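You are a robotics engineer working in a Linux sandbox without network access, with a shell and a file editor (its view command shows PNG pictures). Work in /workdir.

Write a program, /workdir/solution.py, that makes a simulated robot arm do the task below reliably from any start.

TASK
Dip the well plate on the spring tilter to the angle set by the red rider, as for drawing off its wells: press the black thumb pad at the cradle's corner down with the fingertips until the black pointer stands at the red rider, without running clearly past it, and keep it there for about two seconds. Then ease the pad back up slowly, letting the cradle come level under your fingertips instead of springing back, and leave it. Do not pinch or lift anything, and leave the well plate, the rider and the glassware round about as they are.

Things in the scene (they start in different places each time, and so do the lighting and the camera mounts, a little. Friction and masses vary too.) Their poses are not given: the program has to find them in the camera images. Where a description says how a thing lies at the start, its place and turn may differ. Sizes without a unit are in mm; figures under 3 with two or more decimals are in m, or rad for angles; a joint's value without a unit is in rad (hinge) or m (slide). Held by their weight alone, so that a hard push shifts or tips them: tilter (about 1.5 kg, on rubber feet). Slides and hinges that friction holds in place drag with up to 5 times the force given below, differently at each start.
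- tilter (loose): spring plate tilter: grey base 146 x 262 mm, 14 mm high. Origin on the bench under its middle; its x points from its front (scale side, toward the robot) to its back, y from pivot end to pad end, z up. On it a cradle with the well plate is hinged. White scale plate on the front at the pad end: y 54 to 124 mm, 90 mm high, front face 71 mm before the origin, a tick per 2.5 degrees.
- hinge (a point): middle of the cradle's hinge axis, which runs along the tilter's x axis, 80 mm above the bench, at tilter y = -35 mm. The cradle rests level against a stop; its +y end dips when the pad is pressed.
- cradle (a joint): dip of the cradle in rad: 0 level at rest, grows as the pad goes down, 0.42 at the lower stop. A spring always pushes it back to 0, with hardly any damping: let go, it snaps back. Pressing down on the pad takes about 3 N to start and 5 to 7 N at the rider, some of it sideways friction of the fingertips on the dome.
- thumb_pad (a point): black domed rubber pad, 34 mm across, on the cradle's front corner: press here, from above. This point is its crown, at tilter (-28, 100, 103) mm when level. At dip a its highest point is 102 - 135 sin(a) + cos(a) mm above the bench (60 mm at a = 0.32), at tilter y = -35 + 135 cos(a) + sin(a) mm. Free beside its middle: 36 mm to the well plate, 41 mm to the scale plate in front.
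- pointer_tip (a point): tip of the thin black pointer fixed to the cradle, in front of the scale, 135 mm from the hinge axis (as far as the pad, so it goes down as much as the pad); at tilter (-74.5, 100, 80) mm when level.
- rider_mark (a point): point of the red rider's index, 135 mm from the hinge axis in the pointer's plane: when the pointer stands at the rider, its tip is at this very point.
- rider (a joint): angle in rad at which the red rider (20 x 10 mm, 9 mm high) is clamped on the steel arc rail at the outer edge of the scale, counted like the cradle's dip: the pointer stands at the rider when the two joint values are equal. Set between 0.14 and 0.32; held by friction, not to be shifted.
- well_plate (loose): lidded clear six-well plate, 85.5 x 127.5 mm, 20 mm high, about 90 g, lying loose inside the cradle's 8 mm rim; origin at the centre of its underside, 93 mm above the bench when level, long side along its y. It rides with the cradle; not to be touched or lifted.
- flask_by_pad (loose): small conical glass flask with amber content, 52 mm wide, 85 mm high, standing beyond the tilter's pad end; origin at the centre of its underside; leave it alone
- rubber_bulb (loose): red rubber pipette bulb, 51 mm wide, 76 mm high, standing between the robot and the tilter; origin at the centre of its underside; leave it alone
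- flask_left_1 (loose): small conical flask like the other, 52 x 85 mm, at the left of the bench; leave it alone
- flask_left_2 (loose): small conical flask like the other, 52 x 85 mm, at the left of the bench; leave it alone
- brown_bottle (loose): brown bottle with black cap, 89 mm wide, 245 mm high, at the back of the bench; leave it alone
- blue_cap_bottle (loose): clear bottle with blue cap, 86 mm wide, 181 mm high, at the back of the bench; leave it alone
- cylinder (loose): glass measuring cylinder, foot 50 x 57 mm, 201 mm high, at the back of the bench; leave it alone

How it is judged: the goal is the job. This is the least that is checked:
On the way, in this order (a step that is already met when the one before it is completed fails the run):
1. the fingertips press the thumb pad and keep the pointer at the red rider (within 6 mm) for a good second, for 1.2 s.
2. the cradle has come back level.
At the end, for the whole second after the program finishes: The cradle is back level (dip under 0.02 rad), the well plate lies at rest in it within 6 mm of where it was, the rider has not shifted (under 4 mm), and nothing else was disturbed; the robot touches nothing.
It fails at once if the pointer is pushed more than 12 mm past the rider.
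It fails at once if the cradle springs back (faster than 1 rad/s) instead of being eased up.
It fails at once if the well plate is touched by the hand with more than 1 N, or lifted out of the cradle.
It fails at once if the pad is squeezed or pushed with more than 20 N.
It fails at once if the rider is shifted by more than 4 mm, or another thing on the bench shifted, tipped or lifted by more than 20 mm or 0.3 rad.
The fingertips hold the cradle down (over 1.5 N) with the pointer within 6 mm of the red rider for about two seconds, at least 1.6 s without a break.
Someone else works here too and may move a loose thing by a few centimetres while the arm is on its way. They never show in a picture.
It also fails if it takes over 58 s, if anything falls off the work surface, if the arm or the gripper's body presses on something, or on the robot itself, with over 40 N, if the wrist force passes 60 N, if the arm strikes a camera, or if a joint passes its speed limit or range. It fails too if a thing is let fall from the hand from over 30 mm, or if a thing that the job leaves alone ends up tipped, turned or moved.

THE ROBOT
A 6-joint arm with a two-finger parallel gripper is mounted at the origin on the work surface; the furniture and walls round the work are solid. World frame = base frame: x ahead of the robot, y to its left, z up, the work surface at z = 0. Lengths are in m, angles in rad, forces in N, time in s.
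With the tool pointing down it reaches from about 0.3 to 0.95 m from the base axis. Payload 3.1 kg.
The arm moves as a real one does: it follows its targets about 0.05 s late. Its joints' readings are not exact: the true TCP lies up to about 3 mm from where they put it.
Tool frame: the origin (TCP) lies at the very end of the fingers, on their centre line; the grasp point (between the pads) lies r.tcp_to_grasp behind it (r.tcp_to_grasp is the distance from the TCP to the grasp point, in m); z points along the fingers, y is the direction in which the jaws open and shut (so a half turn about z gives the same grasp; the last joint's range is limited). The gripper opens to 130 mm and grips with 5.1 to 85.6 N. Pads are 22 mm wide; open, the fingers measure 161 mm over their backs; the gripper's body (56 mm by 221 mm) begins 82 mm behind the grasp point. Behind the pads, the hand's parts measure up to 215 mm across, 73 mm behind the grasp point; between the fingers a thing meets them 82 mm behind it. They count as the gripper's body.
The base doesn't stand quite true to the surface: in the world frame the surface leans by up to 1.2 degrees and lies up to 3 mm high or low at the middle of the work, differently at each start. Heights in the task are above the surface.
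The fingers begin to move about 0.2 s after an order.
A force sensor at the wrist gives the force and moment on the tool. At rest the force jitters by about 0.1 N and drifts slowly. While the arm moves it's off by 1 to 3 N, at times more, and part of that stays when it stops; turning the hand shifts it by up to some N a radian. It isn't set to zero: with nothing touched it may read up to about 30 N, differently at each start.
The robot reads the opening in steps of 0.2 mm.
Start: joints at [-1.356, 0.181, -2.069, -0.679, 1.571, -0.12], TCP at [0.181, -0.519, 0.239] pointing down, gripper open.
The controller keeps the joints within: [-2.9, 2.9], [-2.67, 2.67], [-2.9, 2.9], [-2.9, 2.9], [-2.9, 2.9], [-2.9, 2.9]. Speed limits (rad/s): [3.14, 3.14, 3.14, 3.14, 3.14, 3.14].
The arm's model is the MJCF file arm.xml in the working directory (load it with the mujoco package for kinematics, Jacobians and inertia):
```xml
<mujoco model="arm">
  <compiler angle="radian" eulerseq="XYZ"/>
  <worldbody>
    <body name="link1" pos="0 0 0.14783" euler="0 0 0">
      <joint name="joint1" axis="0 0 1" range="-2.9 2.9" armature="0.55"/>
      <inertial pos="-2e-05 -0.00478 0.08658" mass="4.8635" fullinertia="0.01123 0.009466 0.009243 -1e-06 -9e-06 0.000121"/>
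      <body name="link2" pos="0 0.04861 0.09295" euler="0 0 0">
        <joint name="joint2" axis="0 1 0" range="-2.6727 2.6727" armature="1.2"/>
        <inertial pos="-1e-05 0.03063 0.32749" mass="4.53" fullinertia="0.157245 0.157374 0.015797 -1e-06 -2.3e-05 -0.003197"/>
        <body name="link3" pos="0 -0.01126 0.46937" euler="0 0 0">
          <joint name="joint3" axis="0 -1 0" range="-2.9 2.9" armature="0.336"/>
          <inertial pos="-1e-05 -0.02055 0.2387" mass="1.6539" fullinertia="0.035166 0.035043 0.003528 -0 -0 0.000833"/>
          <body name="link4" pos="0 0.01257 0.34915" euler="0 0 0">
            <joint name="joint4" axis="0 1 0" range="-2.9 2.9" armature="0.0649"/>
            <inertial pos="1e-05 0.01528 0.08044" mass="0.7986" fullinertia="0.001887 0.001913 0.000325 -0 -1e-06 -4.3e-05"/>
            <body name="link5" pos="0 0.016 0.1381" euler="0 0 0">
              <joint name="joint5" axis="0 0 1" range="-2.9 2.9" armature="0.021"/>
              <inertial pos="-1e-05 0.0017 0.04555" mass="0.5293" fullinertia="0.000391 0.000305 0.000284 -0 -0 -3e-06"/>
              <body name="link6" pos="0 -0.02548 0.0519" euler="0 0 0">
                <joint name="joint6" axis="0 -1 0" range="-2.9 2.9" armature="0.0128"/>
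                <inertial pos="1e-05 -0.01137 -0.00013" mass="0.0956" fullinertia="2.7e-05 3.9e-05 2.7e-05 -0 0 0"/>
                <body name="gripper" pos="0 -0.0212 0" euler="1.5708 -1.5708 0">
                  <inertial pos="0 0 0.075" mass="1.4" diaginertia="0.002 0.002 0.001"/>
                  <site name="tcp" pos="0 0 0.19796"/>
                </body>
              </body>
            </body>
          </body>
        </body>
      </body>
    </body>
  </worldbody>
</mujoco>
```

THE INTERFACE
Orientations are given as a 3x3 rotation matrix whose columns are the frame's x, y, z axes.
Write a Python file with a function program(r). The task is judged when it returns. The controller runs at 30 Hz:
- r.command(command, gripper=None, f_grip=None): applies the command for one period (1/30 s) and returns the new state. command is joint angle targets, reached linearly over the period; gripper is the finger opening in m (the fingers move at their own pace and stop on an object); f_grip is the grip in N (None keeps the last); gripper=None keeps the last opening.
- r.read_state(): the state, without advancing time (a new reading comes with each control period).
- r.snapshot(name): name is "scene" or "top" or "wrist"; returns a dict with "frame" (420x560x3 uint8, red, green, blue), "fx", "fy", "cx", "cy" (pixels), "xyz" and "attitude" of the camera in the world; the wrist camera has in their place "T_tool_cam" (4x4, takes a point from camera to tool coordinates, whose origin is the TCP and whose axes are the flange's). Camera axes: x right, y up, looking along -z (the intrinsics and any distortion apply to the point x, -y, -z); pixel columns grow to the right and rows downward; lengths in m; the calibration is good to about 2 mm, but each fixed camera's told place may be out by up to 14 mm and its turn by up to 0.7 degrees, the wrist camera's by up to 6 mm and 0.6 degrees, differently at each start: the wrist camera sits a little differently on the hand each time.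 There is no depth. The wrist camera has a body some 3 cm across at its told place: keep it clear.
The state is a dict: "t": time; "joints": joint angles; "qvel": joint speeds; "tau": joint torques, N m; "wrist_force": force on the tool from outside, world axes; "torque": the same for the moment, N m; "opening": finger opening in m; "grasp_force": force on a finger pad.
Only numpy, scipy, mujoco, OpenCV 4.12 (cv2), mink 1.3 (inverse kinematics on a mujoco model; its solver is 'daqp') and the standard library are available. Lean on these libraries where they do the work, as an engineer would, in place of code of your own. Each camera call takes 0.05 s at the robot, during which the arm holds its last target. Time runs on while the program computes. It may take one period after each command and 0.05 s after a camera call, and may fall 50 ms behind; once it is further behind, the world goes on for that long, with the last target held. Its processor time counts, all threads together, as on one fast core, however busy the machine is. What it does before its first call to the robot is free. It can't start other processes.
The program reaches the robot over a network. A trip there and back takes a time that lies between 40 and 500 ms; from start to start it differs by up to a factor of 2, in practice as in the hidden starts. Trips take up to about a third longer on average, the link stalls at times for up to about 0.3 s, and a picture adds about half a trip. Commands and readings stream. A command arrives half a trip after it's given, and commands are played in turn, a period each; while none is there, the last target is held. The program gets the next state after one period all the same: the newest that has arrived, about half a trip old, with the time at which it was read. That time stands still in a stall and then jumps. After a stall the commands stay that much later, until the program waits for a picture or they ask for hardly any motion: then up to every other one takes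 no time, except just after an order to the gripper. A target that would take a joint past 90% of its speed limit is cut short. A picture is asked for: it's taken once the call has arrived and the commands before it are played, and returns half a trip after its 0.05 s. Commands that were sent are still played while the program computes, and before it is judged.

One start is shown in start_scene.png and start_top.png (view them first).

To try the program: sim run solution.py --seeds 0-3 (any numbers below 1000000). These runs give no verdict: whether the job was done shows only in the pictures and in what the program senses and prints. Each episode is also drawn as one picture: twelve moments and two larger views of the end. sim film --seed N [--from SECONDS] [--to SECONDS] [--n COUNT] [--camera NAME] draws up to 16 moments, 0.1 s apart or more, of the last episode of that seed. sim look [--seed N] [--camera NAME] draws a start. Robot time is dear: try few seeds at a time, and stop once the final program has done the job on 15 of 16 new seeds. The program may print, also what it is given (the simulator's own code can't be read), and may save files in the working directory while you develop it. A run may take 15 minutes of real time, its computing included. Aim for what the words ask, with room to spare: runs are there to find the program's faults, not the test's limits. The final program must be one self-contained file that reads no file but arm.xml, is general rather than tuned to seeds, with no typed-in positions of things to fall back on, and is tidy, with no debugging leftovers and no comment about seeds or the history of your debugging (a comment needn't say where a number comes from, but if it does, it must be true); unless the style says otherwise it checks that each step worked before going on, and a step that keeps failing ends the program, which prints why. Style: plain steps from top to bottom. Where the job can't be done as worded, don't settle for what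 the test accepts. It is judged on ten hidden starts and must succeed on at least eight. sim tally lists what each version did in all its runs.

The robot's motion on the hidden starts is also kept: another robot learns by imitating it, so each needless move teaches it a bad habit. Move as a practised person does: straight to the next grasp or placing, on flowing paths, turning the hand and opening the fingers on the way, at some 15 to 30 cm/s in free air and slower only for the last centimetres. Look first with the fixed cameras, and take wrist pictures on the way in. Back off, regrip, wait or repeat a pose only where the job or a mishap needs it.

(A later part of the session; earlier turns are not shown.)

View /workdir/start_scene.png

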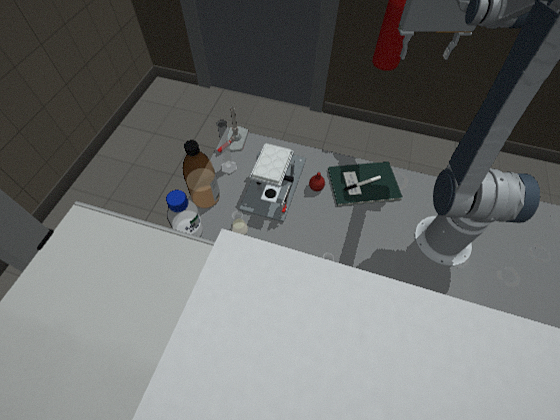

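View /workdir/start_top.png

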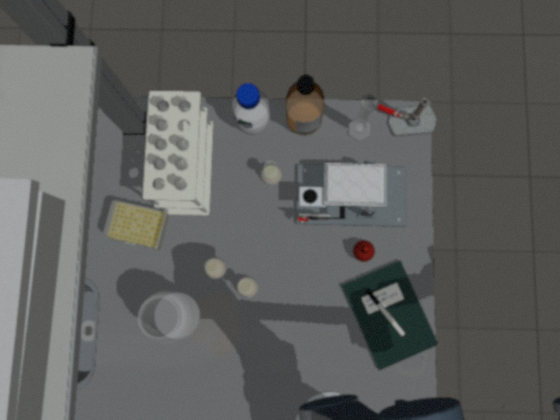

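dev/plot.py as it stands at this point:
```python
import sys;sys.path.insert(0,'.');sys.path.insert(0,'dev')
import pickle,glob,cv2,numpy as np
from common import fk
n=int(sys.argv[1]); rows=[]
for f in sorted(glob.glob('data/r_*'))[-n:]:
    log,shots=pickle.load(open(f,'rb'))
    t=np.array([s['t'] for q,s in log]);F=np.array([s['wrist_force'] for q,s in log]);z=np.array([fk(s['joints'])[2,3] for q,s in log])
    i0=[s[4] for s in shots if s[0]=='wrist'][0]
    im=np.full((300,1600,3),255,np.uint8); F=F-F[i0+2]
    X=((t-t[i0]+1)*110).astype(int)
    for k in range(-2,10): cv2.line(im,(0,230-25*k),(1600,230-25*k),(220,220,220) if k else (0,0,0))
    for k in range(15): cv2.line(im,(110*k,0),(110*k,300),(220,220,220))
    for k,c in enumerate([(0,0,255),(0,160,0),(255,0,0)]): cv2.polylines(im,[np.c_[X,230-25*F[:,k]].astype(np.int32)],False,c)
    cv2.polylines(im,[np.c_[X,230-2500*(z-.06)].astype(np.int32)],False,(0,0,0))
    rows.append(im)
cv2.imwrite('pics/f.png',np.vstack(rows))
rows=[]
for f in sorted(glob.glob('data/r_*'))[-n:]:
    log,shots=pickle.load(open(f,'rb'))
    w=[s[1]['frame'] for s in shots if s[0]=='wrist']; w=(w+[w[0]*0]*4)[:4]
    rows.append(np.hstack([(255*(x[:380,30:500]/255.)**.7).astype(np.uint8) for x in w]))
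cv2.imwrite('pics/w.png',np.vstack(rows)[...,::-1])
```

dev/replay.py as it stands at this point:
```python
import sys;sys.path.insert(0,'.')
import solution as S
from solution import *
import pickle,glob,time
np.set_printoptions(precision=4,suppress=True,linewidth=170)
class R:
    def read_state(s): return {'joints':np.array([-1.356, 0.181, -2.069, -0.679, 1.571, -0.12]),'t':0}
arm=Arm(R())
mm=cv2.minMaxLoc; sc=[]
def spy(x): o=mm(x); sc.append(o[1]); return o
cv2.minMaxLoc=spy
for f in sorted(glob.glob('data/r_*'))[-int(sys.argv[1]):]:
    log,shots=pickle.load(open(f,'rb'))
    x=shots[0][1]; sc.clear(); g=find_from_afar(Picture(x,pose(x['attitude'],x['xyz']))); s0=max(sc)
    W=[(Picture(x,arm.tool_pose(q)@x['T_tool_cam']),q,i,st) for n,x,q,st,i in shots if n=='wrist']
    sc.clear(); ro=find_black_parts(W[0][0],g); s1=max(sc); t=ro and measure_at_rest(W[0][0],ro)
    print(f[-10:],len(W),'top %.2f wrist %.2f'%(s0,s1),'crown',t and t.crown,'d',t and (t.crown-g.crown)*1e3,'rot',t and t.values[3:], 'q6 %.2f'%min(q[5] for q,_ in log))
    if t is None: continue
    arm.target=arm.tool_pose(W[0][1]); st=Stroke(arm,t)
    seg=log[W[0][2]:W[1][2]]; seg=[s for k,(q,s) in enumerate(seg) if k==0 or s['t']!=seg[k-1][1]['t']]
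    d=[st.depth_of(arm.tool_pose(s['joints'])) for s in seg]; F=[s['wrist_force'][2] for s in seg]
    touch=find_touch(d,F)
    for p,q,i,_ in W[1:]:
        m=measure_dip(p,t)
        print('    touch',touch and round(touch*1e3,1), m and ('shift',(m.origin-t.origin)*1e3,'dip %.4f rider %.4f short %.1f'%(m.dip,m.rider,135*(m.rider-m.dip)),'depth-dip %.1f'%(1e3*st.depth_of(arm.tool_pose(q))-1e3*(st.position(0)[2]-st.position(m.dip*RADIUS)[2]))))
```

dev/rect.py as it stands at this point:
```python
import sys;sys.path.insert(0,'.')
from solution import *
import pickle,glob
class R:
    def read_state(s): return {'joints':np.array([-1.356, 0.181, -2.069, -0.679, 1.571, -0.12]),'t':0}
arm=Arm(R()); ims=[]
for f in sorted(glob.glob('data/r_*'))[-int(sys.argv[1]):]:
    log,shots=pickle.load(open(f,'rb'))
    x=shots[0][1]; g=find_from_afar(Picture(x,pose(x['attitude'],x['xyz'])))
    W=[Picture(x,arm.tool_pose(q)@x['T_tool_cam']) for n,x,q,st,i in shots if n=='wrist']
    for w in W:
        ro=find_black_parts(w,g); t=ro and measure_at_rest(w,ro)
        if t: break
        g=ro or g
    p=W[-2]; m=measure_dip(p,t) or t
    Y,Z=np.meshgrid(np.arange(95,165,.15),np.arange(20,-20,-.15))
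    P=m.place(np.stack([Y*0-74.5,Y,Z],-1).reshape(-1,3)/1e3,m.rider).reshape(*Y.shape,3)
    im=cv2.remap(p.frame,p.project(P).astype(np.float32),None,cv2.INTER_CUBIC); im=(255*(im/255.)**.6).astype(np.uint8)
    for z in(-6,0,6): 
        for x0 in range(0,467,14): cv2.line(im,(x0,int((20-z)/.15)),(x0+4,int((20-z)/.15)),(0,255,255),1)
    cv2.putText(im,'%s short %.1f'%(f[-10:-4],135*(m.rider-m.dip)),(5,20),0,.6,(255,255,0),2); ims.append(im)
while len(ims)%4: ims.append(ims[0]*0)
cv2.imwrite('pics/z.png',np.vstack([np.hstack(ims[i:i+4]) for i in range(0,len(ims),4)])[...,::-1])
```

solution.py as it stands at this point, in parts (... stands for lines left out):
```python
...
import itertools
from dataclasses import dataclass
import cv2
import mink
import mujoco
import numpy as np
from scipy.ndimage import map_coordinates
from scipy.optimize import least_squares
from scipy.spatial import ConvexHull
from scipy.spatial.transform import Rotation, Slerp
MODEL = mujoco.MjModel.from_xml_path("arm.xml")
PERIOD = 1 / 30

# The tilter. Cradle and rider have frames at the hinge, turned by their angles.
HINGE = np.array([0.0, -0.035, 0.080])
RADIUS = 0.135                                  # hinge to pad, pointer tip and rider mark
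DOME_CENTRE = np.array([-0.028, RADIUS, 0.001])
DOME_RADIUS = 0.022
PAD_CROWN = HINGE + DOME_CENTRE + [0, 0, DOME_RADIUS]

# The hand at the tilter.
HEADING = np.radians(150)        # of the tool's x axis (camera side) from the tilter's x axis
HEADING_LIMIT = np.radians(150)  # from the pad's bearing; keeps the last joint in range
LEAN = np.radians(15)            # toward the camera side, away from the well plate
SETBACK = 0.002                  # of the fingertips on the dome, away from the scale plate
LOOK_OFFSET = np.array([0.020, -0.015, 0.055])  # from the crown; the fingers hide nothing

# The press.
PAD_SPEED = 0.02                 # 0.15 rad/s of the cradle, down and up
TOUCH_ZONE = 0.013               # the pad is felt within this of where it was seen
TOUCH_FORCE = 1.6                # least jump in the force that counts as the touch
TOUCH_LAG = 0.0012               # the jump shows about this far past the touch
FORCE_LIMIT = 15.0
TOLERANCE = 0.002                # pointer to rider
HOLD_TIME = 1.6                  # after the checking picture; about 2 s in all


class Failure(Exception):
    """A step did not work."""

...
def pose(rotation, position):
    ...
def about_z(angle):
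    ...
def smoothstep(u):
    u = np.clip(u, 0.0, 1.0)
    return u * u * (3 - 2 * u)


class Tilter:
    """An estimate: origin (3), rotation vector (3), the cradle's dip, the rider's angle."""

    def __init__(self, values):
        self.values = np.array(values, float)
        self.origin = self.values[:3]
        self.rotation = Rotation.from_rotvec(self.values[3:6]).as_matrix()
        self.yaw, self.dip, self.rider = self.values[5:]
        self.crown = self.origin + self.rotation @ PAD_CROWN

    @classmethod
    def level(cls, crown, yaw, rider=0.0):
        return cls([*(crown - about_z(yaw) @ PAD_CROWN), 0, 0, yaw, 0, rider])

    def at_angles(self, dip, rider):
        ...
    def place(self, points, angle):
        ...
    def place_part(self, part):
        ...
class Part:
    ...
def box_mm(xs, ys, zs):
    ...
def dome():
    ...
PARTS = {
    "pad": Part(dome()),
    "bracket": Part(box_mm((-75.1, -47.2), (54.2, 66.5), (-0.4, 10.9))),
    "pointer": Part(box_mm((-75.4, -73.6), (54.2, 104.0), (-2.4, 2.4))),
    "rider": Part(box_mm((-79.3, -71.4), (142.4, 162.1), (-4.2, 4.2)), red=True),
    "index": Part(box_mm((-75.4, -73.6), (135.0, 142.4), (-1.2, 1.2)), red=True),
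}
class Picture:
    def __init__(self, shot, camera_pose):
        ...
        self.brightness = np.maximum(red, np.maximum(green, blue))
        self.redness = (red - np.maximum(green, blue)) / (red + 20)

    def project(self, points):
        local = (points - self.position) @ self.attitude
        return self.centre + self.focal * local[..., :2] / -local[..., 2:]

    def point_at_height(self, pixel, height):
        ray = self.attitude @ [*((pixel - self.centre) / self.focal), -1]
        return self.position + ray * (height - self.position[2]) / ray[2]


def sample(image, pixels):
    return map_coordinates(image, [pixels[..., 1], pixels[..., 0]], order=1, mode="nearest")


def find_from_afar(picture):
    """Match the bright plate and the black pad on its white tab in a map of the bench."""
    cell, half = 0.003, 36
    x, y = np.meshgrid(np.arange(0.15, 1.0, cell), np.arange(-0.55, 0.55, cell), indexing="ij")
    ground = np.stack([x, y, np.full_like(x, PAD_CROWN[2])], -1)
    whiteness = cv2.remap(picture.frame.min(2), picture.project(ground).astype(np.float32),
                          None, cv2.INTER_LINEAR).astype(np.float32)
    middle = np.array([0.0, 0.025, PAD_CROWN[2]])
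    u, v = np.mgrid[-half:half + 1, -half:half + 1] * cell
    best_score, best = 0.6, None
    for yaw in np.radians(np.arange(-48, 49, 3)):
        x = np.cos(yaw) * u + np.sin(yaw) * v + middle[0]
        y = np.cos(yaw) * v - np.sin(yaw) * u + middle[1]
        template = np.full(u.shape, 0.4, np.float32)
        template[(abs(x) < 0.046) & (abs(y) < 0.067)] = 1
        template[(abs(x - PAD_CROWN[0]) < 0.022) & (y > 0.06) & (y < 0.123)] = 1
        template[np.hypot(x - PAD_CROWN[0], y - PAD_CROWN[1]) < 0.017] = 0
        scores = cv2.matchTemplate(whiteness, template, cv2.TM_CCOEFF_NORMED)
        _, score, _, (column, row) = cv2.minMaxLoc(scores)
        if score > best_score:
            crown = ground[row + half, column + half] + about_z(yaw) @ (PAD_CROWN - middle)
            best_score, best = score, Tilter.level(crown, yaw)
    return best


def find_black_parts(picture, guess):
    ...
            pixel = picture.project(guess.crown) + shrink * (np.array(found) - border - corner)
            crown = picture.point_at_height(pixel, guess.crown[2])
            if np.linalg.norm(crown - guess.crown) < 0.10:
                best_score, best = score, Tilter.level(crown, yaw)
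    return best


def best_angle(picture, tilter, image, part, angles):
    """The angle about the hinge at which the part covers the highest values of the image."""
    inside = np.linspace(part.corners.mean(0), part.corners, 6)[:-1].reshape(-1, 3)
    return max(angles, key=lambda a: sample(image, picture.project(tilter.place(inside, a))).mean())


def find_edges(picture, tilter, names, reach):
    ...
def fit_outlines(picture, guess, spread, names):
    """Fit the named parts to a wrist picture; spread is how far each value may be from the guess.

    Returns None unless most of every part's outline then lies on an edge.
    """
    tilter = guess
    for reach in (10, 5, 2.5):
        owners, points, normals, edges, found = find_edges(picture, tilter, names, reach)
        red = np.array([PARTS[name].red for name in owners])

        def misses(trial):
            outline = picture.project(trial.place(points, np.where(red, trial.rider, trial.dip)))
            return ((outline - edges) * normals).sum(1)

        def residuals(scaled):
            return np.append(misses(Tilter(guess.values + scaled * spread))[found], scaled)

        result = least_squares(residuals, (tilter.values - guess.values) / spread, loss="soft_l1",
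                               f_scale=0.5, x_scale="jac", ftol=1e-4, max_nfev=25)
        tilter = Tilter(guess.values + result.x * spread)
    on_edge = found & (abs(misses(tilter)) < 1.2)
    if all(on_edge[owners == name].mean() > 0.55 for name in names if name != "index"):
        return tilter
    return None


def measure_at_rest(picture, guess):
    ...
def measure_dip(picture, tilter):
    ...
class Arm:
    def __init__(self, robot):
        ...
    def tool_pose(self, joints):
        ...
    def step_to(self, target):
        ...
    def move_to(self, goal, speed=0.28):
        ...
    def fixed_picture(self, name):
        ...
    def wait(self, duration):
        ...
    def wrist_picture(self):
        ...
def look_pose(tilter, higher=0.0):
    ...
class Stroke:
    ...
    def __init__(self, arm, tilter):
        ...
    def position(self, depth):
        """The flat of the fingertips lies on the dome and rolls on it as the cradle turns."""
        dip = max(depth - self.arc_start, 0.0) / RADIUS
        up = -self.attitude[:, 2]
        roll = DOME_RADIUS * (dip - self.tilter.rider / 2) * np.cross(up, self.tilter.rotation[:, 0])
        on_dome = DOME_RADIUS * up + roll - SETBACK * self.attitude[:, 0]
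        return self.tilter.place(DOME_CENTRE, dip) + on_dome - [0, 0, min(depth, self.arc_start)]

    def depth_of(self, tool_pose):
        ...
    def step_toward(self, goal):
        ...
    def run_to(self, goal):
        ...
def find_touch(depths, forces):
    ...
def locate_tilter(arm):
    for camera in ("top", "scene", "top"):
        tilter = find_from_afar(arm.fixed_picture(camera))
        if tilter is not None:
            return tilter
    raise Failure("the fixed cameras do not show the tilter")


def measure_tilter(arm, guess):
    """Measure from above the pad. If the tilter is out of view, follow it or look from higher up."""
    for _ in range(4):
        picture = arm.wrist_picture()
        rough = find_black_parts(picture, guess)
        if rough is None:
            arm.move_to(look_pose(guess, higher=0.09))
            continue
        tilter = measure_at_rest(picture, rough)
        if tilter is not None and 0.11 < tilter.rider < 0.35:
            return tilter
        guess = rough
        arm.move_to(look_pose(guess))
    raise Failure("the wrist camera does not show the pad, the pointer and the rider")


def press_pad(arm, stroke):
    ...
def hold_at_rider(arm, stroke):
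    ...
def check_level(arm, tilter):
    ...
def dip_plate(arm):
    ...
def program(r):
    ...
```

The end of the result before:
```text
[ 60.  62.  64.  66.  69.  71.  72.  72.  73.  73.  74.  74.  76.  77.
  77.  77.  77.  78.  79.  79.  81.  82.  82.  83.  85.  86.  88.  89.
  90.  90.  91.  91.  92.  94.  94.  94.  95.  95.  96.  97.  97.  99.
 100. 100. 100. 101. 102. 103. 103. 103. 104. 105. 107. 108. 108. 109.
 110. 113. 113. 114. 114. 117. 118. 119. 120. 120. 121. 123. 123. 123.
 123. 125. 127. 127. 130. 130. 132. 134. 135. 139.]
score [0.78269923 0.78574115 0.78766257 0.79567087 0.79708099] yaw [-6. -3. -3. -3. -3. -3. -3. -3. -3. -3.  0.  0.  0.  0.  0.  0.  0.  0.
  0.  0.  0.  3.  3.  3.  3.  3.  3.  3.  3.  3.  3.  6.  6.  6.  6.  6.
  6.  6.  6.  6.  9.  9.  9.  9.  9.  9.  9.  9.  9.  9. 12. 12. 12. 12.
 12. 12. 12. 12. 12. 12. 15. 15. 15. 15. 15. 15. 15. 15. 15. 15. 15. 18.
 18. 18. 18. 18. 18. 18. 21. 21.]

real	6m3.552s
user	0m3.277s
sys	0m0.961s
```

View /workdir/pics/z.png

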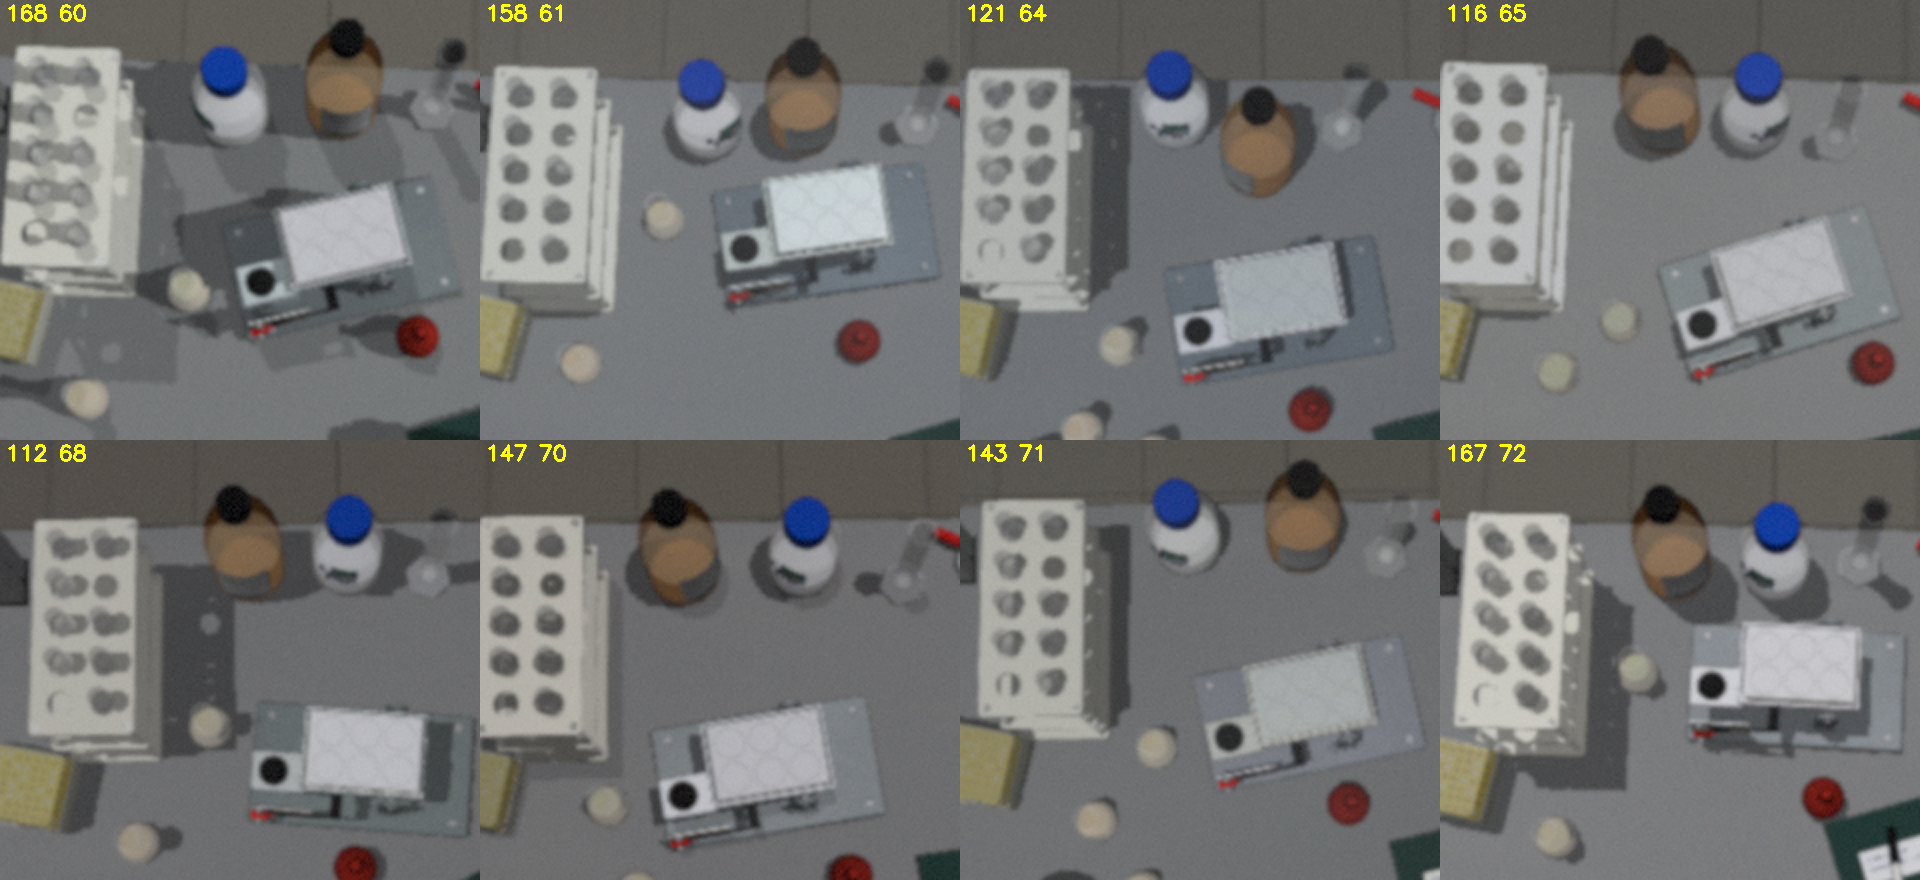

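```bash
cd /workdir; python - <<'E'
s=open('solution.py').read()
s=s.replace("LOOK_OFFSET = np.array([0.020, -0.015, 0.055])  # from the crown; the fingers hide nothing",
"TIP_ALLOWANCE = 0.003            # the tips touch about this much higher than the geometry says\nLOOK_OFFSET = np.array([0.010, -0.020, 0.058])  # from the crown; the fingers hide nothing")
s=s.replace('''        return self.tilter.place(DOME_CENTRE, dip) + on_dome - [0, 0, min(depth, self.arc_start)]
''','''        rise = TIP_ALLOWANCE - min(depth, self.arc_start)
        return self.tilter.place(DOME_CENTRE, dip) + on_dome + [0, 0, rise]
''')
s=s.replace("TOUCH_ZONE = 0.013 ","TOUCH_ZONE = 0.012 ")
s=s[:s.index('def measure_tilter')]+'''def in_good_view(arm, picture, tilter):
    """The hand is over the pad, and the camera is not looking at the scale edge on."""
    off_pad = np.linalg.norm(arm.target[:3, 3] - look_pose(tilter)[:3, 3])
    before_scale = SCALE_X - (picture.position - tilter.origin) @ tilter.rotation[:, 0]
    return off_pad < 0.045 and before_scale > 0.035


def measure_tilter(arm, guess):
    """Measure from above the pad. If the tilter has been moved, follow it and look again."""
    for _ in range(5):
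        picture = arm.wrist_picture()
        rough = find_black_parts(picture, guess)
        if rough is None:
            arm.move_to(look_pose(guess, higher=0.09))
            continue
        tilter = measure_at_rest(picture, rough)
        if tilter is not None and in_good_view(arm, picture, tilter) and 0.11 < tilter.rider < 0.35:
            return tilter
        guess = rough
        arm.move_to(look_pose(guess))
    raise Failure("the wrist camera does not show the pad, the pointer and the rider")


def press_pad(arm, stroke):
    """Go down in one stroke, as far past the felt touch as the rider asks for."""
    travel = RADIUS * stroke.tilter.rider
    force_at_rest, last_time = arm.state["wrist_force"], arm.state["t"]
    depths, forces = [], []
    while stroke.step_toward(stroke.touch + travel):
        if arm.state["t"] == last_time:    # no new reading
            continue
        last_time = arm.state["t"]
        force = arm.state["wrist_force"] - force_at_rest
        if np.linalg.norm(force) > FORCE_LIMIT:
            print("The fingertips met something harder than the spring.")
            return False
        depths.append(stroke.depth_of(arm.tool_pose(arm.state["joints"])))
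        forces.append(force[2])
        touch = find_touch(depths, forces)
        if touch is not None:
            stroke.touch = touch
        elif depths[-1] > TOUCH_ZONE + 0.003 and np.mean(forces[-4:]) < TOUCH_FORCE:
            print("The fingertips did not feel the pad.")
            return False
    return True


def hold_at_rider(arm, stroke):
    """See that the pointer stands at the rider, trim the press if it does not, and stay."""
    for _ in range(4):
        seen = measure_dip(arm.wrist_picture(), stroke.tilter)
        if seen is None:
            continue
        short = RADIUS * (seen.rider - seen.dip)
        if abs(short) < TOLERANCE:
            arm.wait(HOLD_TIME)
            print(f"Held at {seen.dip:.3f} rad, with the rider at {seen.rider:.3f} rad.")
            return True
        if abs(short) > 0.015:    # the fingertips cannot be on the pad
            break
        stroke.run_to(stroke.depth + short)
    print("The pointer was not seen at the rider.")
    return False


def ease_up(stroke):
    """Let the cradle come level under the fingertips, and rise clear of the pad."""
    stroke.run_to(-LOOK_OFFSET[2])


def check_level(arm, tilter):
    for _ in range(3):
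        seen = measure_dip(arm.wrist_picture(), tilter)
        if seen is not None and seen.dip < 0.02:
            print(f"The cradle is level again ({seen.dip:.3f} rad).")
            return
    raise Failure("the cradle was not seen level")


def program(r):
    arm = Arm(r)
    try:
        tilter = locate_tilter(arm)
        for _ in range(2):
            arm.move_to(look_pose(tilter))
            tilter = measure_tilter(arm, tilter)
            stroke = Stroke(arm, tilter)
            held = press_pad(arm, stroke) and hold_at_rider(arm, stroke)
            ease_up(stroke)
            if held:
                break
        else:
            raise Failure("the press failed twice")
        check_level(arm, tilter)
    except Failure as failure:
        print(f"Stopped: {failure}.")
'''
s=s.replace('''PAD_CROWN = HINGE + DOME_CENTRE + [0, 0, DOME_RADIUS]
''','''PAD_CROWN = HINGE + DOME_CENTRE + [0, 0, DOME_RADIUS]
SCALE_X = -0.071                                # the scale plate's front face
''')
s=s.replace("TOLERANCE = 0.002  ","TOLERANCE = 0.0025 ")
open('solution.py','w').write(s)
E
for c in "a 0.06 -0.03 0.15 0" "b -0.06 0.0 -0.15 0" "c -0.035 0.055 0 0.04" "d 0.02 -0.06 0.1 0"; do set -- $c; cat > dev/inj_$1.py <<E
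import sys; sys.path.insert(0,'/workdir'); sys.path.insert(0,'/workdir/dev')
import solution as S, rec, numpy as np
o=S.locate_tilter
def loc(arm):
    t=o(arm); return S.Tilter.level(t.crown+[$2,$3,0],t.yaw+$4)
S.locate_tilter=loc
m=S.measure_tilter
def mt(arm,g):
    t=m(arm,g); print('measured',t.crown-g.crown,t.values,arm.state['t']); return t
S.measure_tilter=mt
ft=S.find_touch
def f(d,F):
    x=ft(d,F); return None if x is None else x-$5*0.135
S.find_touch=f
program=rec.program
E
done
sim run dev/inj_a.py --seeds 12; sim run dev/inj_b.py --seeds 13; sim run dev/inj_c.py --seeds 14; sim run dev/inj_d.py --seeds 15; python dev/plot.py 4
```

View /workdir/pics/w.png

```text
seed 12: ran (17.35 s, 0.17 s of it while the program computed)
  peaks (forces smoothed over 0.04 s; joint_speed as a share of its limit): {'wrist_N': 7.31, 'joint_speed': 0.37}
  printed:
    measured [-0.0581  0.0189  0.0032] [ 0.5566 -0.0535  0.0044 -0.0064 -0.0203 -0.0235  0.      0.317 ] 5.5667
    Held at 0.319 rad, with the rider at 0.317 rad.
    The cradle is level again (0.003 rad).
    data/r_1799227394968.pkl
seed 12 drawn, picture: /workdir/pics/film_15_12.png
1 run
seed 13: ran (11.66 s, 0.13 s of it while the program computed)
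  peaks (forces smoothed over 0.04 s; joint_speed as a share of its limit): {'wrist_N': 5.21, 'joint_speed': 0.44}
  printed:
    Stopped: the wrist camera does not show the pad, the pointer and the rider.
    data/r_1799227430270.pkl
seed 13 drawn, picture: /workdir/pics/film_16_13.png
1 run
seed 14: ran (16.71 s, 0.17 s of it while the program computed)
  peaks (forces smoothed over 0.04 s; joint_speed as a share of its limit): {'wrist_N': 6.97, 'joint_speed': 0.36}
  printed:
    measured [ 0.0426 -0.0703  0.0001] [ 0.5391 -0.0243  0.0013 -0.0078 -0.0103  0.2861  0.      0.2358] 5.5417
    Held at 0.234 rad, with the rider at 0.236 rad.
    The cradle is level again (0.006 rad).
    data/r_1799227479670.pkl
seed 14 drawn, picture: /workdir/pics/film_17_14.png
1 run
seed 15: ran (15.57 s, 0.16 s of it while the program computed)
  peaks (forces smoothed over 0.04 s; joint_speed as a share of its limit): {'wrist_N': 7.17, 'joint_speed': 0.36}
  printed:
    measured [-0.0193  0.0454 -0.0006] [ 0.5615  0.0163 -0.0009  0.0058 -0.0117 -0.0833 -0.      0.2315] 5.1167
    Held at 0.228 rad, with the rider at 0.230 rad.
    The cradle is level again (0.003 rad).
    data/r_1799227523982.pkl
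seed 15 drawn, picture: /workdir/pics/film_18_15.png
1 run
```

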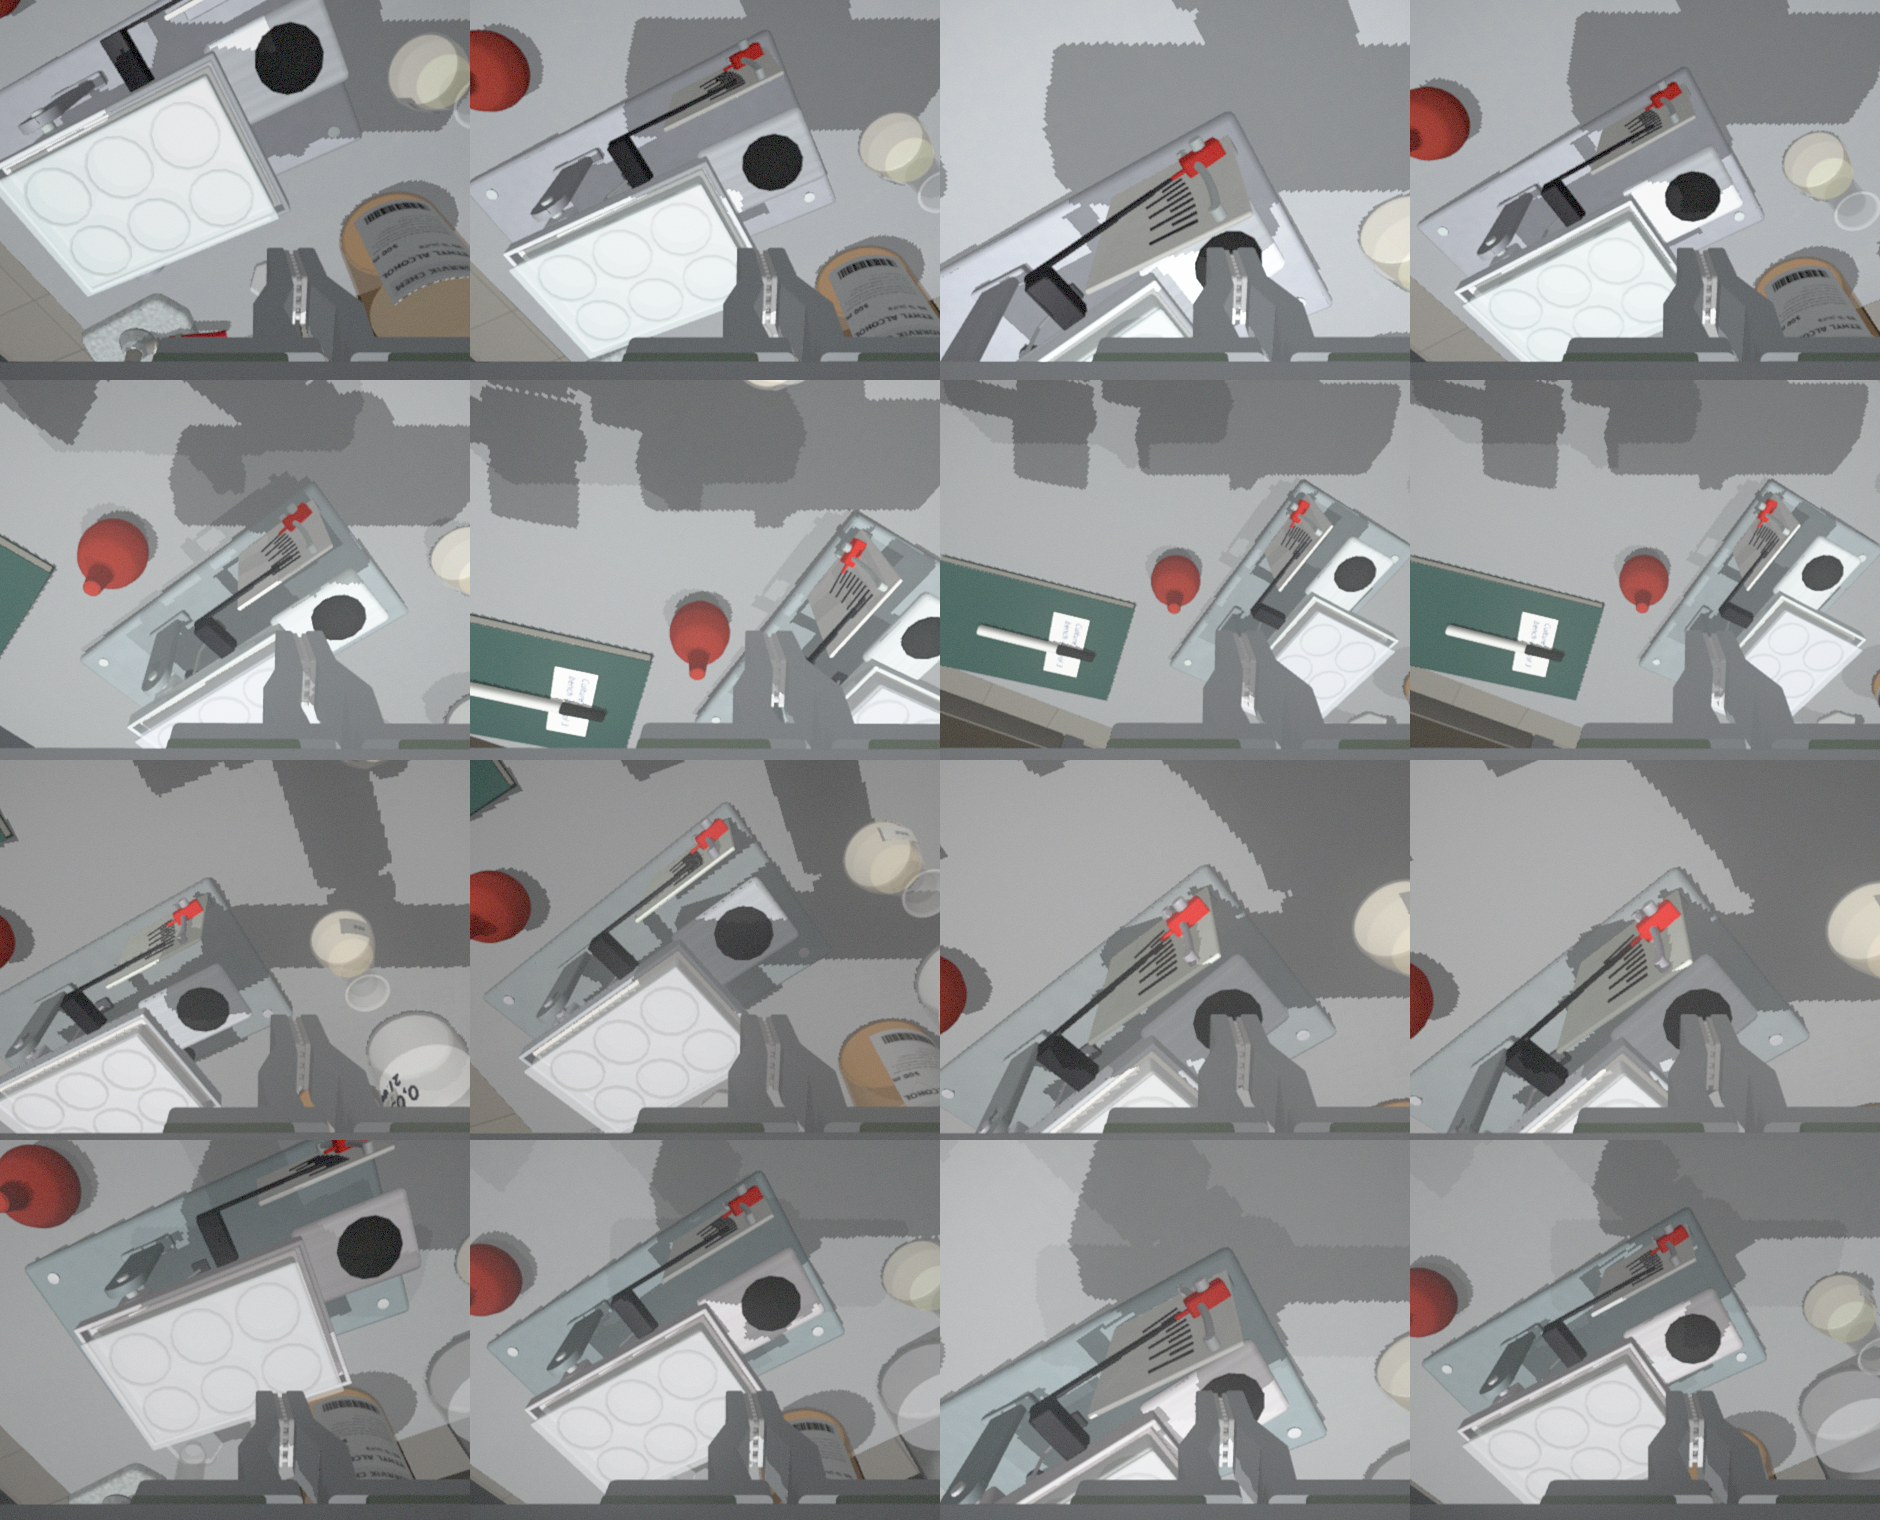

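```bash
cd /workdir; cp solution.py dev/old.py; python - <<'E'
s=open('solution.py').read()
a=s.index('def find_from_afar'); b=s.index('def best_angle')
s=s[:a]+'''def match_from_above(picture, image, ground, yaws, draw, least_score):
    """The ground point and the yaw at which the template draw(yaw) fits the image best.

    The image is first mapped onto ground, a level grid of points. None if nothing fits.
    """
    view = cv2.remap(image, picture.project(ground).astype(np.float32), None, cv2.INTER_LINEAR,
                     borderValue=float(np.median(image[::4, ::4])))
    best_score, best = least_score, None
    for yaw in yaws:
        template = draw(yaw)
        _, score, _, (column, row) = cv2.minMaxLoc(cv2.matchTemplate(view, template, cv2.TM_CCOEFF_NORMED))
        if score > best_score:
            half = len(template) // 2
            best_score, best = score, (ground[row + half, column + half], yaw)
    return best


def grid(centre, half_width, cell):
    count = round(half_width / cell)
    u, v = np.mgrid[-count:count + 1, -count:count + 1] * cell
    return np.stack([u, v, np.zeros_like(u)], -1) + centre


def find_from_afar(picture):
    """Search the arm's reach for the bright plate and the black pad on its white tab."""
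    cell, middle = 0.003, np.array([0.0, 0.025, PAD_CROWN[2]])

    def draw(yaw):
        x, y, _ = np.moveaxis(grid(0, 0.108, cell) @ about_z(yaw) + middle, -1, 0)
        template = np.full(x.shape, 0.4, np.float32)
        template[(abs(x) < 0.046) & (abs(y) < 0.067)] = 1
        template[(abs(x - PAD_CROWN[0]) < 0.022) & (y > 0.06) & (y < 0.123)] = 1
        template[np.hypot(x - PAD_CROWN[0], y - PAD_CROWN[1]) < 0.017] = 0
        return template

    whiteness = picture.frame.min(2).astype(np.float32)
    match = match_from_above(picture, whiteness, grid([0.55, 0, middle[2]], 0.45, cell),
                             np.radians(np.arange(-42, 43, 3)), draw, least_score=0.6)
    if match is None:
        return None
    point, yaw = match
    return Tilter.level(point + about_z(yaw) @ (PAD_CROWN - middle), yaw)


def find_black_parts(picture, guess):
    """Search a wrist picture round the guess for the level cradle's pad, bracket and pointer."""
    cell, half, middle = 0.0015, 42, np.array([-0.050, 0.065, 0.090])

    def middle_at(yaw):
        return guess.crown + about_z(yaw) @ (middle - PAD_CROWN)

    def draw(yaw):
        trial, centre = Tilter.level(guess.crown, yaw), middle_at(yaw)
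        template = np.zeros((2 * half + 1, 2 * half + 1), np.float32)
        for part in PARTS.values():
            if not part.red:
                cells = (picture.carry_to_height(trial.place_part(part), centre[2]) - centre) / cell
                outline = cv2.convexHull(np.rint(16 * (cells[:, 1::-1] + half)).astype(np.int32))
                cv2.fillConvexPoly(template, outline, 1, shift=4)
        return cv2.GaussianBlur(template, (0, 0), 1.0)

    # Closing fills in the black parts, but neither wide shadows nor the gripper's body.
    surroundings = cv2.morphologyEx(picture.brightness, cv2.MORPH_CLOSE, np.ones((75, 75)))
    darkness = 1 / (picture.brightness + 30) - 1 / (surroundings + 30)
    match = match_from_above(picture, darkness, grid(middle_at(guess.yaw), 0.18, cell),
                             guess.yaw + np.radians(np.arange(-24, 25, 3)), draw, least_score=0.45)
    if match is None:
        return None
    point, yaw = match
    return Tilter.level(point + about_z(yaw) @ (PAD_CROWN - middle), yaw)


'''+s[b:]
a=s.index('    def point_at_height'); b=s.index('def sample(')
s=s[:a]+'''    def carry_to_height(self, points, height):
        """Move points along their lines of sight to a level plane."""
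        rays = points - self.position
        return self.position + rays * (height - self.position[2]) / rays[:, 2:]


'''+s[b:]
open('solution.py','w').write(s)
E
cat > dev/roughtest.py <<'E'
import sys;sys.path.insert(0,'.');sys.path.insert(0,'dev')
from solution import *
import old,pickle,glob,time
np.set_printoptions(precision=2,suppress=True,linewidth=170)
class R:
    def read_state(s): return {'joints':np.array([-1.356, 0.181, -2.069, -0.679, 1.571, -0.12]),'t':0}
arm=Arm(R()); rng=np.random.default_rng(0)
mm=cv2.minMaxLoc; sc=[]; maps=[]
def spy(x): o=mm(x); sc.append(o[1]); maps.append(x); return o
cv2.minMaxLoc=spy
for f in sorted(glob.glob('data/r_*')):
    log,shots=pickle.load(open(f,'rb'))
    x=shots[0][1]; g=find_from_afar(Picture(x,pose(x['attitude'],x['xyz'])))
    for k,(n,x,q,st,i) in enumerate(shots):
        if n!='wrist': continue
        T=arm.tool_pose(q)
        if T[2,3]<0.13: continue
        p=Picture(x,T@x['T_tool_cam'])
        gs=Tilter.level(np.r_[T[:2,3]-[.01,-.02],.103],g.yaw+rng.uniform(-.2,.2))
        sc.clear(); maps.clear(); t0=time.process_time(); ro=find_black_parts(p,gs); dt=time.process_time()-t0; s1=max(sc)
        M=np.max(maps,0); r,c=np.unravel_index(M.argmax(),M.shape); M[max(r-14,0):r+14,max(c-14,0):c+14]=0
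        t=ro and measure_at_rest(p,ro)
        print(f[-10:-4],k,'score %.2f second %.2f t %.2f'%(s1,M.max(),dt),'guess off',ro and (ro.crown-gs.crown)[:2]*1e3,'fit',t and ((t.crown-ro.crown)*1e3,round(t.yaw-ro.yaw,3),round(t.rider,3)))
E
python dev/roughtest.py | sed 's/np.float64//g;s/array//g'
```

```text
314065 1 score 0.88 second 0.56 t 0.03 guess off [-7.26 -8.79] fit (([-0.62,  1.68,  2.44]), (0.008), (0.249))
314065 4 score 0.88 second 0.52 t 0.03 guess off [-6.29 -7.69] fit (([-1.72,  0.47,  2.82]), (-0.002), (0.25))
314735 1 score 0.75 second 0.59 t 0.03 guess off [  3.81 -37.73] fit (([-1.15, -0.02,  1.83]), (-0.011), (0.255))
314735 4 score 0.75 second 0.59 t 0.03 guess off [  2.34 -36.15] fit (([-1.14, -0.62,  0.99]), (0.001), (0.259))
513634 1 score 0.79 second 0.51 t 0.03 guess off [-7.69 -2.89] fit (([ 2.68, -1.81, -7.04]), (-0.004), (0.161))
513634 3 score 0.77 second 0.52 t 0.03 guess off [  9.29 -17.25] fit (([ 2.78, -3.18, -7.81]), (0.012), (0.157))
518091 1 score 0.88 second 0.49 t 0.03 guess off [-2.13 -4.94] fit (([-3.4 ,  1.05,  5.75]), (0.027), (0.274))
518091 3 score 0.86 second 0.52 t 0.03 guess off [ 14.86 -19.28] fit (([-3.4 ,  1.11,  4.91]), (0.034), (0.275))
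520711 1 score 0.83 second 0.48 t 0.03 guess off [ 10.76 -11.76] fit (([-0.99, -0.17, -2.28]), (0.032), (0.31))
520711 3 score 0.83 second 0.50 t 0.03 guess off [ 10.14 -16.71] fit (([ 1.64, -1.11, -3.33]), (-0.018), (0.31))
522735 1 score 0.86 second 0.60 t 0.03 guess off [ -9.19 -10.39] fit (([0.38, 0.03, 0.87]), (-0.022), (0.293))
522735 3 score 0.85 second 0.55 t 0.03 guess off [ 11.26 -17.18] fit (([ 0.02, -1.19,  0.3 ]), (-0.005), (0.294))
668263 1 score 0.87 second 0.55 t 0.03 guess off [-5.69 -6.01] fit (([-0.32,  0.51, -0.14]), (-0.001), (0.166))
668263 3 score 0.86 second 0.56 t 0.03 guess off [ 12.04 -19.93] fit (([-0.34,  0.52, -0.5 ]), (0.02), (0.168))
668999 1 score 0.78 second 0.49 t 0.03 guess off [-22.82 -17.61] fit (([ 0.44,  0.18, -0.75]), (-0.003), (0.165))
668999 3 score 0.69 second 0.50 t 0.03 guess off [ 12.48 -17.91] fit (([ 0.02,  0.35, -1.59]), (0.02), (0.151))
671697 1 score 0.85 second 0.58 t 0.03 guess off [ -4.79 -18.08] fit (([ 2.05, -0.71, -2.51]), (-0.022), (0.237))
671697 3 score 0.87 second 0.56 t 0.03 guess off [ 12.32 -17.67] fit (([ 0.56, -1.01, -2.63]), (0.006), (0.232))
672523 1 score 0.86 second 0.58 t 0.03 guess off [ 13.5 -10.5] fit (([ 0.88, -0.87, -4.08]), (0.031), (0.204))
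672523 3 score 0.84 second 0.57 t 0.03 guess off [  7.5 -16.5] fit (([ 3.6 , -2.83, -5.39]), (-0.017), (0.202))
394968 1 score 0.87 second 0.60 t 0.03 guess off [-60.91  18.7 ] fit None
394968 2 score 0.91 second 0.52 t 0.03 guess off [-3.42  1.15] fit (([-1.95,  0.65,  3.22]), (0.022), (0.317))
394968 4 score 0.88 second 0.51 t 0.03 guess off [ 15.7  -20.24] fit (([-2.31,  1.86,  2.72]), (0.015), (0.312))
430270 1 score 0.74 second 0.51 t 0.03 guess off [59.18 -8.28] fit (([-2.68,  1.09,  2.39]), (0.067), (0.312))
430270 2 score 0.42 second 0.40 t 0.03 guess off None fit None
430270 3 score 0.48 second 0.44 t 0.03 guess off [105.36 -66.37] fit None
430270 4 score 0.59 second 0.45 t 0.03 guess off [102.17 -66.32] fit None
430270 5 score 0.58 second 0.45 t 0.03 guess off [102.19 -66.22] fit None
479670 1 score 0.78 second 0.46 t 0.03 guess off [ 37.22 -74.47] fit (([0.05, 0.48, 0.47]), (0.007), (0.224))
479670 2 score 0.76 second 0.54 t 0.03 guess off [ -5.38 -18.46] fit (([-0.04,  0.9 ,  0.1 ]), (-0.036), (0.236))
479670 5 score 0.83 second 0.55 t 0.03 guess off [ 13.22 -18.96] fit (([-0.51, -0.25,  0.01]), (0.004), (0.232))
523982 1 score 0.84 second 0.57 t 0.03 guess off [-16.5  46.5] fit None
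523982 2 score 0.80 second 0.56 t 0.03 guess off [1.21 2.81] fit (([-1.07, -0.5 , -0.58]), (0.01), (0.232))
523982 4 score 0.75 second 0.56 t 0.03 guess off [ 15.84 -18.68] fit (([-1.13, -0.47, -0.59]), (0.039), (0.232))
```

```bash
cd /workdir; python - <<'E'
s=open('solution.py').read()
a=s.index('def match_from_above'); b=s.index('def grid(')
s=s[:a]+'''def match_from_above(picture, image, ground, middle, yaws, draw):
    """The level tilter whose template draw(yaw) fits the image best, and the fit's score.

    The image is first mapped onto ground, a level grid of points. The template is
    centred on middle, a point in the tilter's frame.
    """
    view = cv2.remap(image, picture.project(ground).astype(np.float32), None, cv2.INTER_LINEAR,
                     borderValue=float(np.median(image[::4, ::4])))
    matches = []
    for yaw in yaws:
        template = draw(yaw)
        scores = cv2.matchTemplate(view, template, cv2.TM_CCOEFF_NORMED)
        _, score, _, (column, row) = cv2.minMaxLoc(scores)
        point = ground[row + len(template) // 2, column + len(template) // 2]
        matches.append((Tilter.level(point + about_z(yaw) @ (PAD_CROWN - middle), yaw), score))
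    return max(matches, key=lambda match: match[1])


'''+s[b:]
tail='''    if match is None:
        return None
    point, yaw = match
    return Tilter.level(point + about_z(yaw) @ (PAD_CROWN - middle), yaw)
'''
s=s.replace('''    match = match_from_above(picture, whiteness, grid([0.55, 0, middle[2]], 0.45, cell),
                             np.radians(np.arange(-42, 43, 3)), draw, least_score=0.6)
'''+tail,'''    return match_from_above(picture, whiteness, grid([0.55, 0, middle[2]], 0.45, cell), middle,
                            np.radians(np.arange(-42, 43, 3)), draw)
''')
s=s.replace('''    match = match_from_above(picture, darkness, grid(middle_at(guess.yaw), 0.18, cell),
                             guess.yaw + np.radians(np.arange(-24, 25, 3)), draw, least_score=0.45)
'''+tail,'''    return match_from_above(picture, darkness, grid(middle_at(guess.yaw), 0.18, cell), middle,
                            guess.yaw + np.radians(np.arange(-24, 25, 3)), draw)
''')
s=s.replace('''        tilter = find_from_afar(arm.fixed_picture(camera))
        if tilter is not None:
''','''        tilter, score = find_from_afar(arm.fixed_picture(camera))
        if score > GOOD_MATCH:
''')
a=s.index('        rough = find_black_parts(picture, guess)'); b=s.index('    raise Failure("the wrist camera does not')
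s=s[:a]+'''        rough, score = find_black_parts(picture, guess)
        tilter = measure_at_rest(picture, rough)
        if tilter is not None and in_good_view(arm, picture, tilter) and 0.11 < tilter.rider < 0.35:
            return tilter
        if tilter is not None or score > GOOD_MATCH:
            guess = rough
            arm.move_to(look_pose(guess))
        else:
            arm.move_to(look_pose(guess, higher=0.09))    # for a wider view
'''+s[b:]
s=s.replace('''# The hand at the tilter.''','''GOOD_MATCH = 0.65                               # correlation of a template with a picture

# The hand at the tilter.''')
s=s.replace("def level(cls, crown, yaw, rider=0.0):","def level(cls, crown, yaw):").replace("0, 0, yaw, 0, rider])","0, 0, yaw, 0, 0])")
open('solution.py','w').write(s)
E
sed -i 's/g=find_from_afar(\(Picture(x,pose(x\[.attitude.\],x\[.xyz.\]))\))/g=find_from_afar(\1)[0]/; s/ro=find_black_parts(W\[0\]\[0\],g)/ro=find_black_parts(W[0][0],g)[0]/; s/ro=find_black_parts(w,g)/ro=find_black_parts(w,g)[0]/' dev/replay.py dev/rect.py
cat > dev/margin.py <<'E'
import sys;sys.path.insert(0,'.')
import pickle,glob,types
src=open('solution.py').read().replace("    if all(on_edge[","    LOG.append([round(float(on_edge[owners==n].mean()),2) for n in names])\n    if all(on_edge[")
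S=types.ModuleType('S'); sys.modules['S']=S; S.LOG=[]; exec(src,S.__dict__); globals().update({k:v for k,v in S.__dict__.items() if k[0]!='_'})
class R:
    def read_state(s): return {'joints':np.array([-1.356, 0.181, -2.069, -0.679, 1.571, -0.12]),'t':0}
arm=Arm(R())
for f in sorted(glob.glob('data/r_*'))[-int(sys.argv[1]):]:
    log,shots=pickle.load(open(f,'rb')); LOG.clear()
    x=shots[0][1]; g=find_from_afar(Picture(x,pose(x['attitude'],x['xyz'])))[0]; t=None; sc=None
    for n,x,q,st,i in shots[1:]:
        T=arm.tool_pose(q); p=Picture(x,T@x['T_tool_cam'])
        if t is None or (T[2,3]>.13 and i<shots[-1][4]): ro,sc=find_black_parts(p,g); t=measure_at_rest(p,ro)
        else: measure_dip(p,t)
    print(f[-10:-4],round(sc,2),LOG)
E
python dev/margin.py 20
```

```text
314065 0.88 [[1.0, 0.96, 0.98, 0.92, 1.0], [0.93, 0.96, 0.83, 1.0], [0.95, 0.97, 0.81, 1.0], [0.96, 0.96, 0.92, 1.0]]
314735 0.76 [[1.0, 0.96, 0.96, 0.91, 1.0], [0.95, 0.99, 0.83, 1.0], [0.93, 0.99, 0.83, 1.0], [0.96, 0.96, 0.91, 1.0]]
513634 0.81 [[1.0, 0.96, 0.98, 0.92, 1.0], [0.95, 0.99, 0.77, 1.0], [0.96, 0.96, 0.84, 1.0]]
518091 0.88 [[1.0, 0.96, 0.98, 0.89, 1.0], [0.97, 0.97, 0.84, 0.79], [0.96, 0.98, 0.89, 1.0]]
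520711 0.84 [[1.0, 0.96, 0.96, 0.85, 1.0], [0.93, 0.99, 0.83, 1.0], [0.91, 0.98, 0.88, 1.0]]
522735 0.87 [[1.0, 0.94, 1.0, 0.91, 1.0], [0.93, 0.97, 0.83, 1.0], [0.96, 0.98, 0.91, 1.0]]
668263 0.87 [[1.0, 0.98, 0.96, 0.92, 0.9], [0.93, 0.97, 0.78, 0.85], [0.98, 0.98, 0.81, 1.0]]
668999 0.78 [[1.0, 0.96, 0.98, 0.88, 1.0], [0.95, 0.97, 0.78, 1.0], [0.96, 0.96, 0.81, 1.0]]
671697 0.86 [[1.0, 0.96, 0.98, 0.91, 1.0], [0.91, 0.99, 0.85, 0.77], [0.98, 0.96, 0.83, 1.0]]
672523 0.87 [[1.0, 0.96, 0.96, 0.83, 1.0], [0.95, 0.96, 0.81, 1.0], [0.91, 0.96, 0.89, 1.0]]
394968 0.91 [[1.0, 1.0, 0.8, 0.0, 0.0], [1.0, 0.96, 0.96, 0.83, 1.0], [0.97, 1.0, 0.83, 1.0], [0.96, 0.96, 0.88, 1.0]]
430270 0.76 [[0.94, 0.93, 0.98, 0.84, 1.0], [1.0, 0.0, 0.76, 0.87, 1.0], [1.0, 1.0, 1.0, 0.84, 1.0], [1.0, 1.0, 1.0, 0.84, 1.0], [1.0, 1.0, 0.84, 1.0]]
479670 0.77 [[1.0, 0.91, 0.95, 0.85, 1.0], [1.0, 0.96, 1.0, 0.94, 1.0], [0.89, 0.97, 0.83, 1.0], [0.91, 0.96, 0.81, 1.0], [0.93, 0.98, 0.88, 1.0]]
523982 0.8 [[1.0, 1.0, 0.98, 0.41, 1.0], [1.0, 0.89, 0.96, 0.92, 1.0], [0.95, 0.97, 0.82, 1.0], [0.96, 0.98, 0.89, 1.0]]
```

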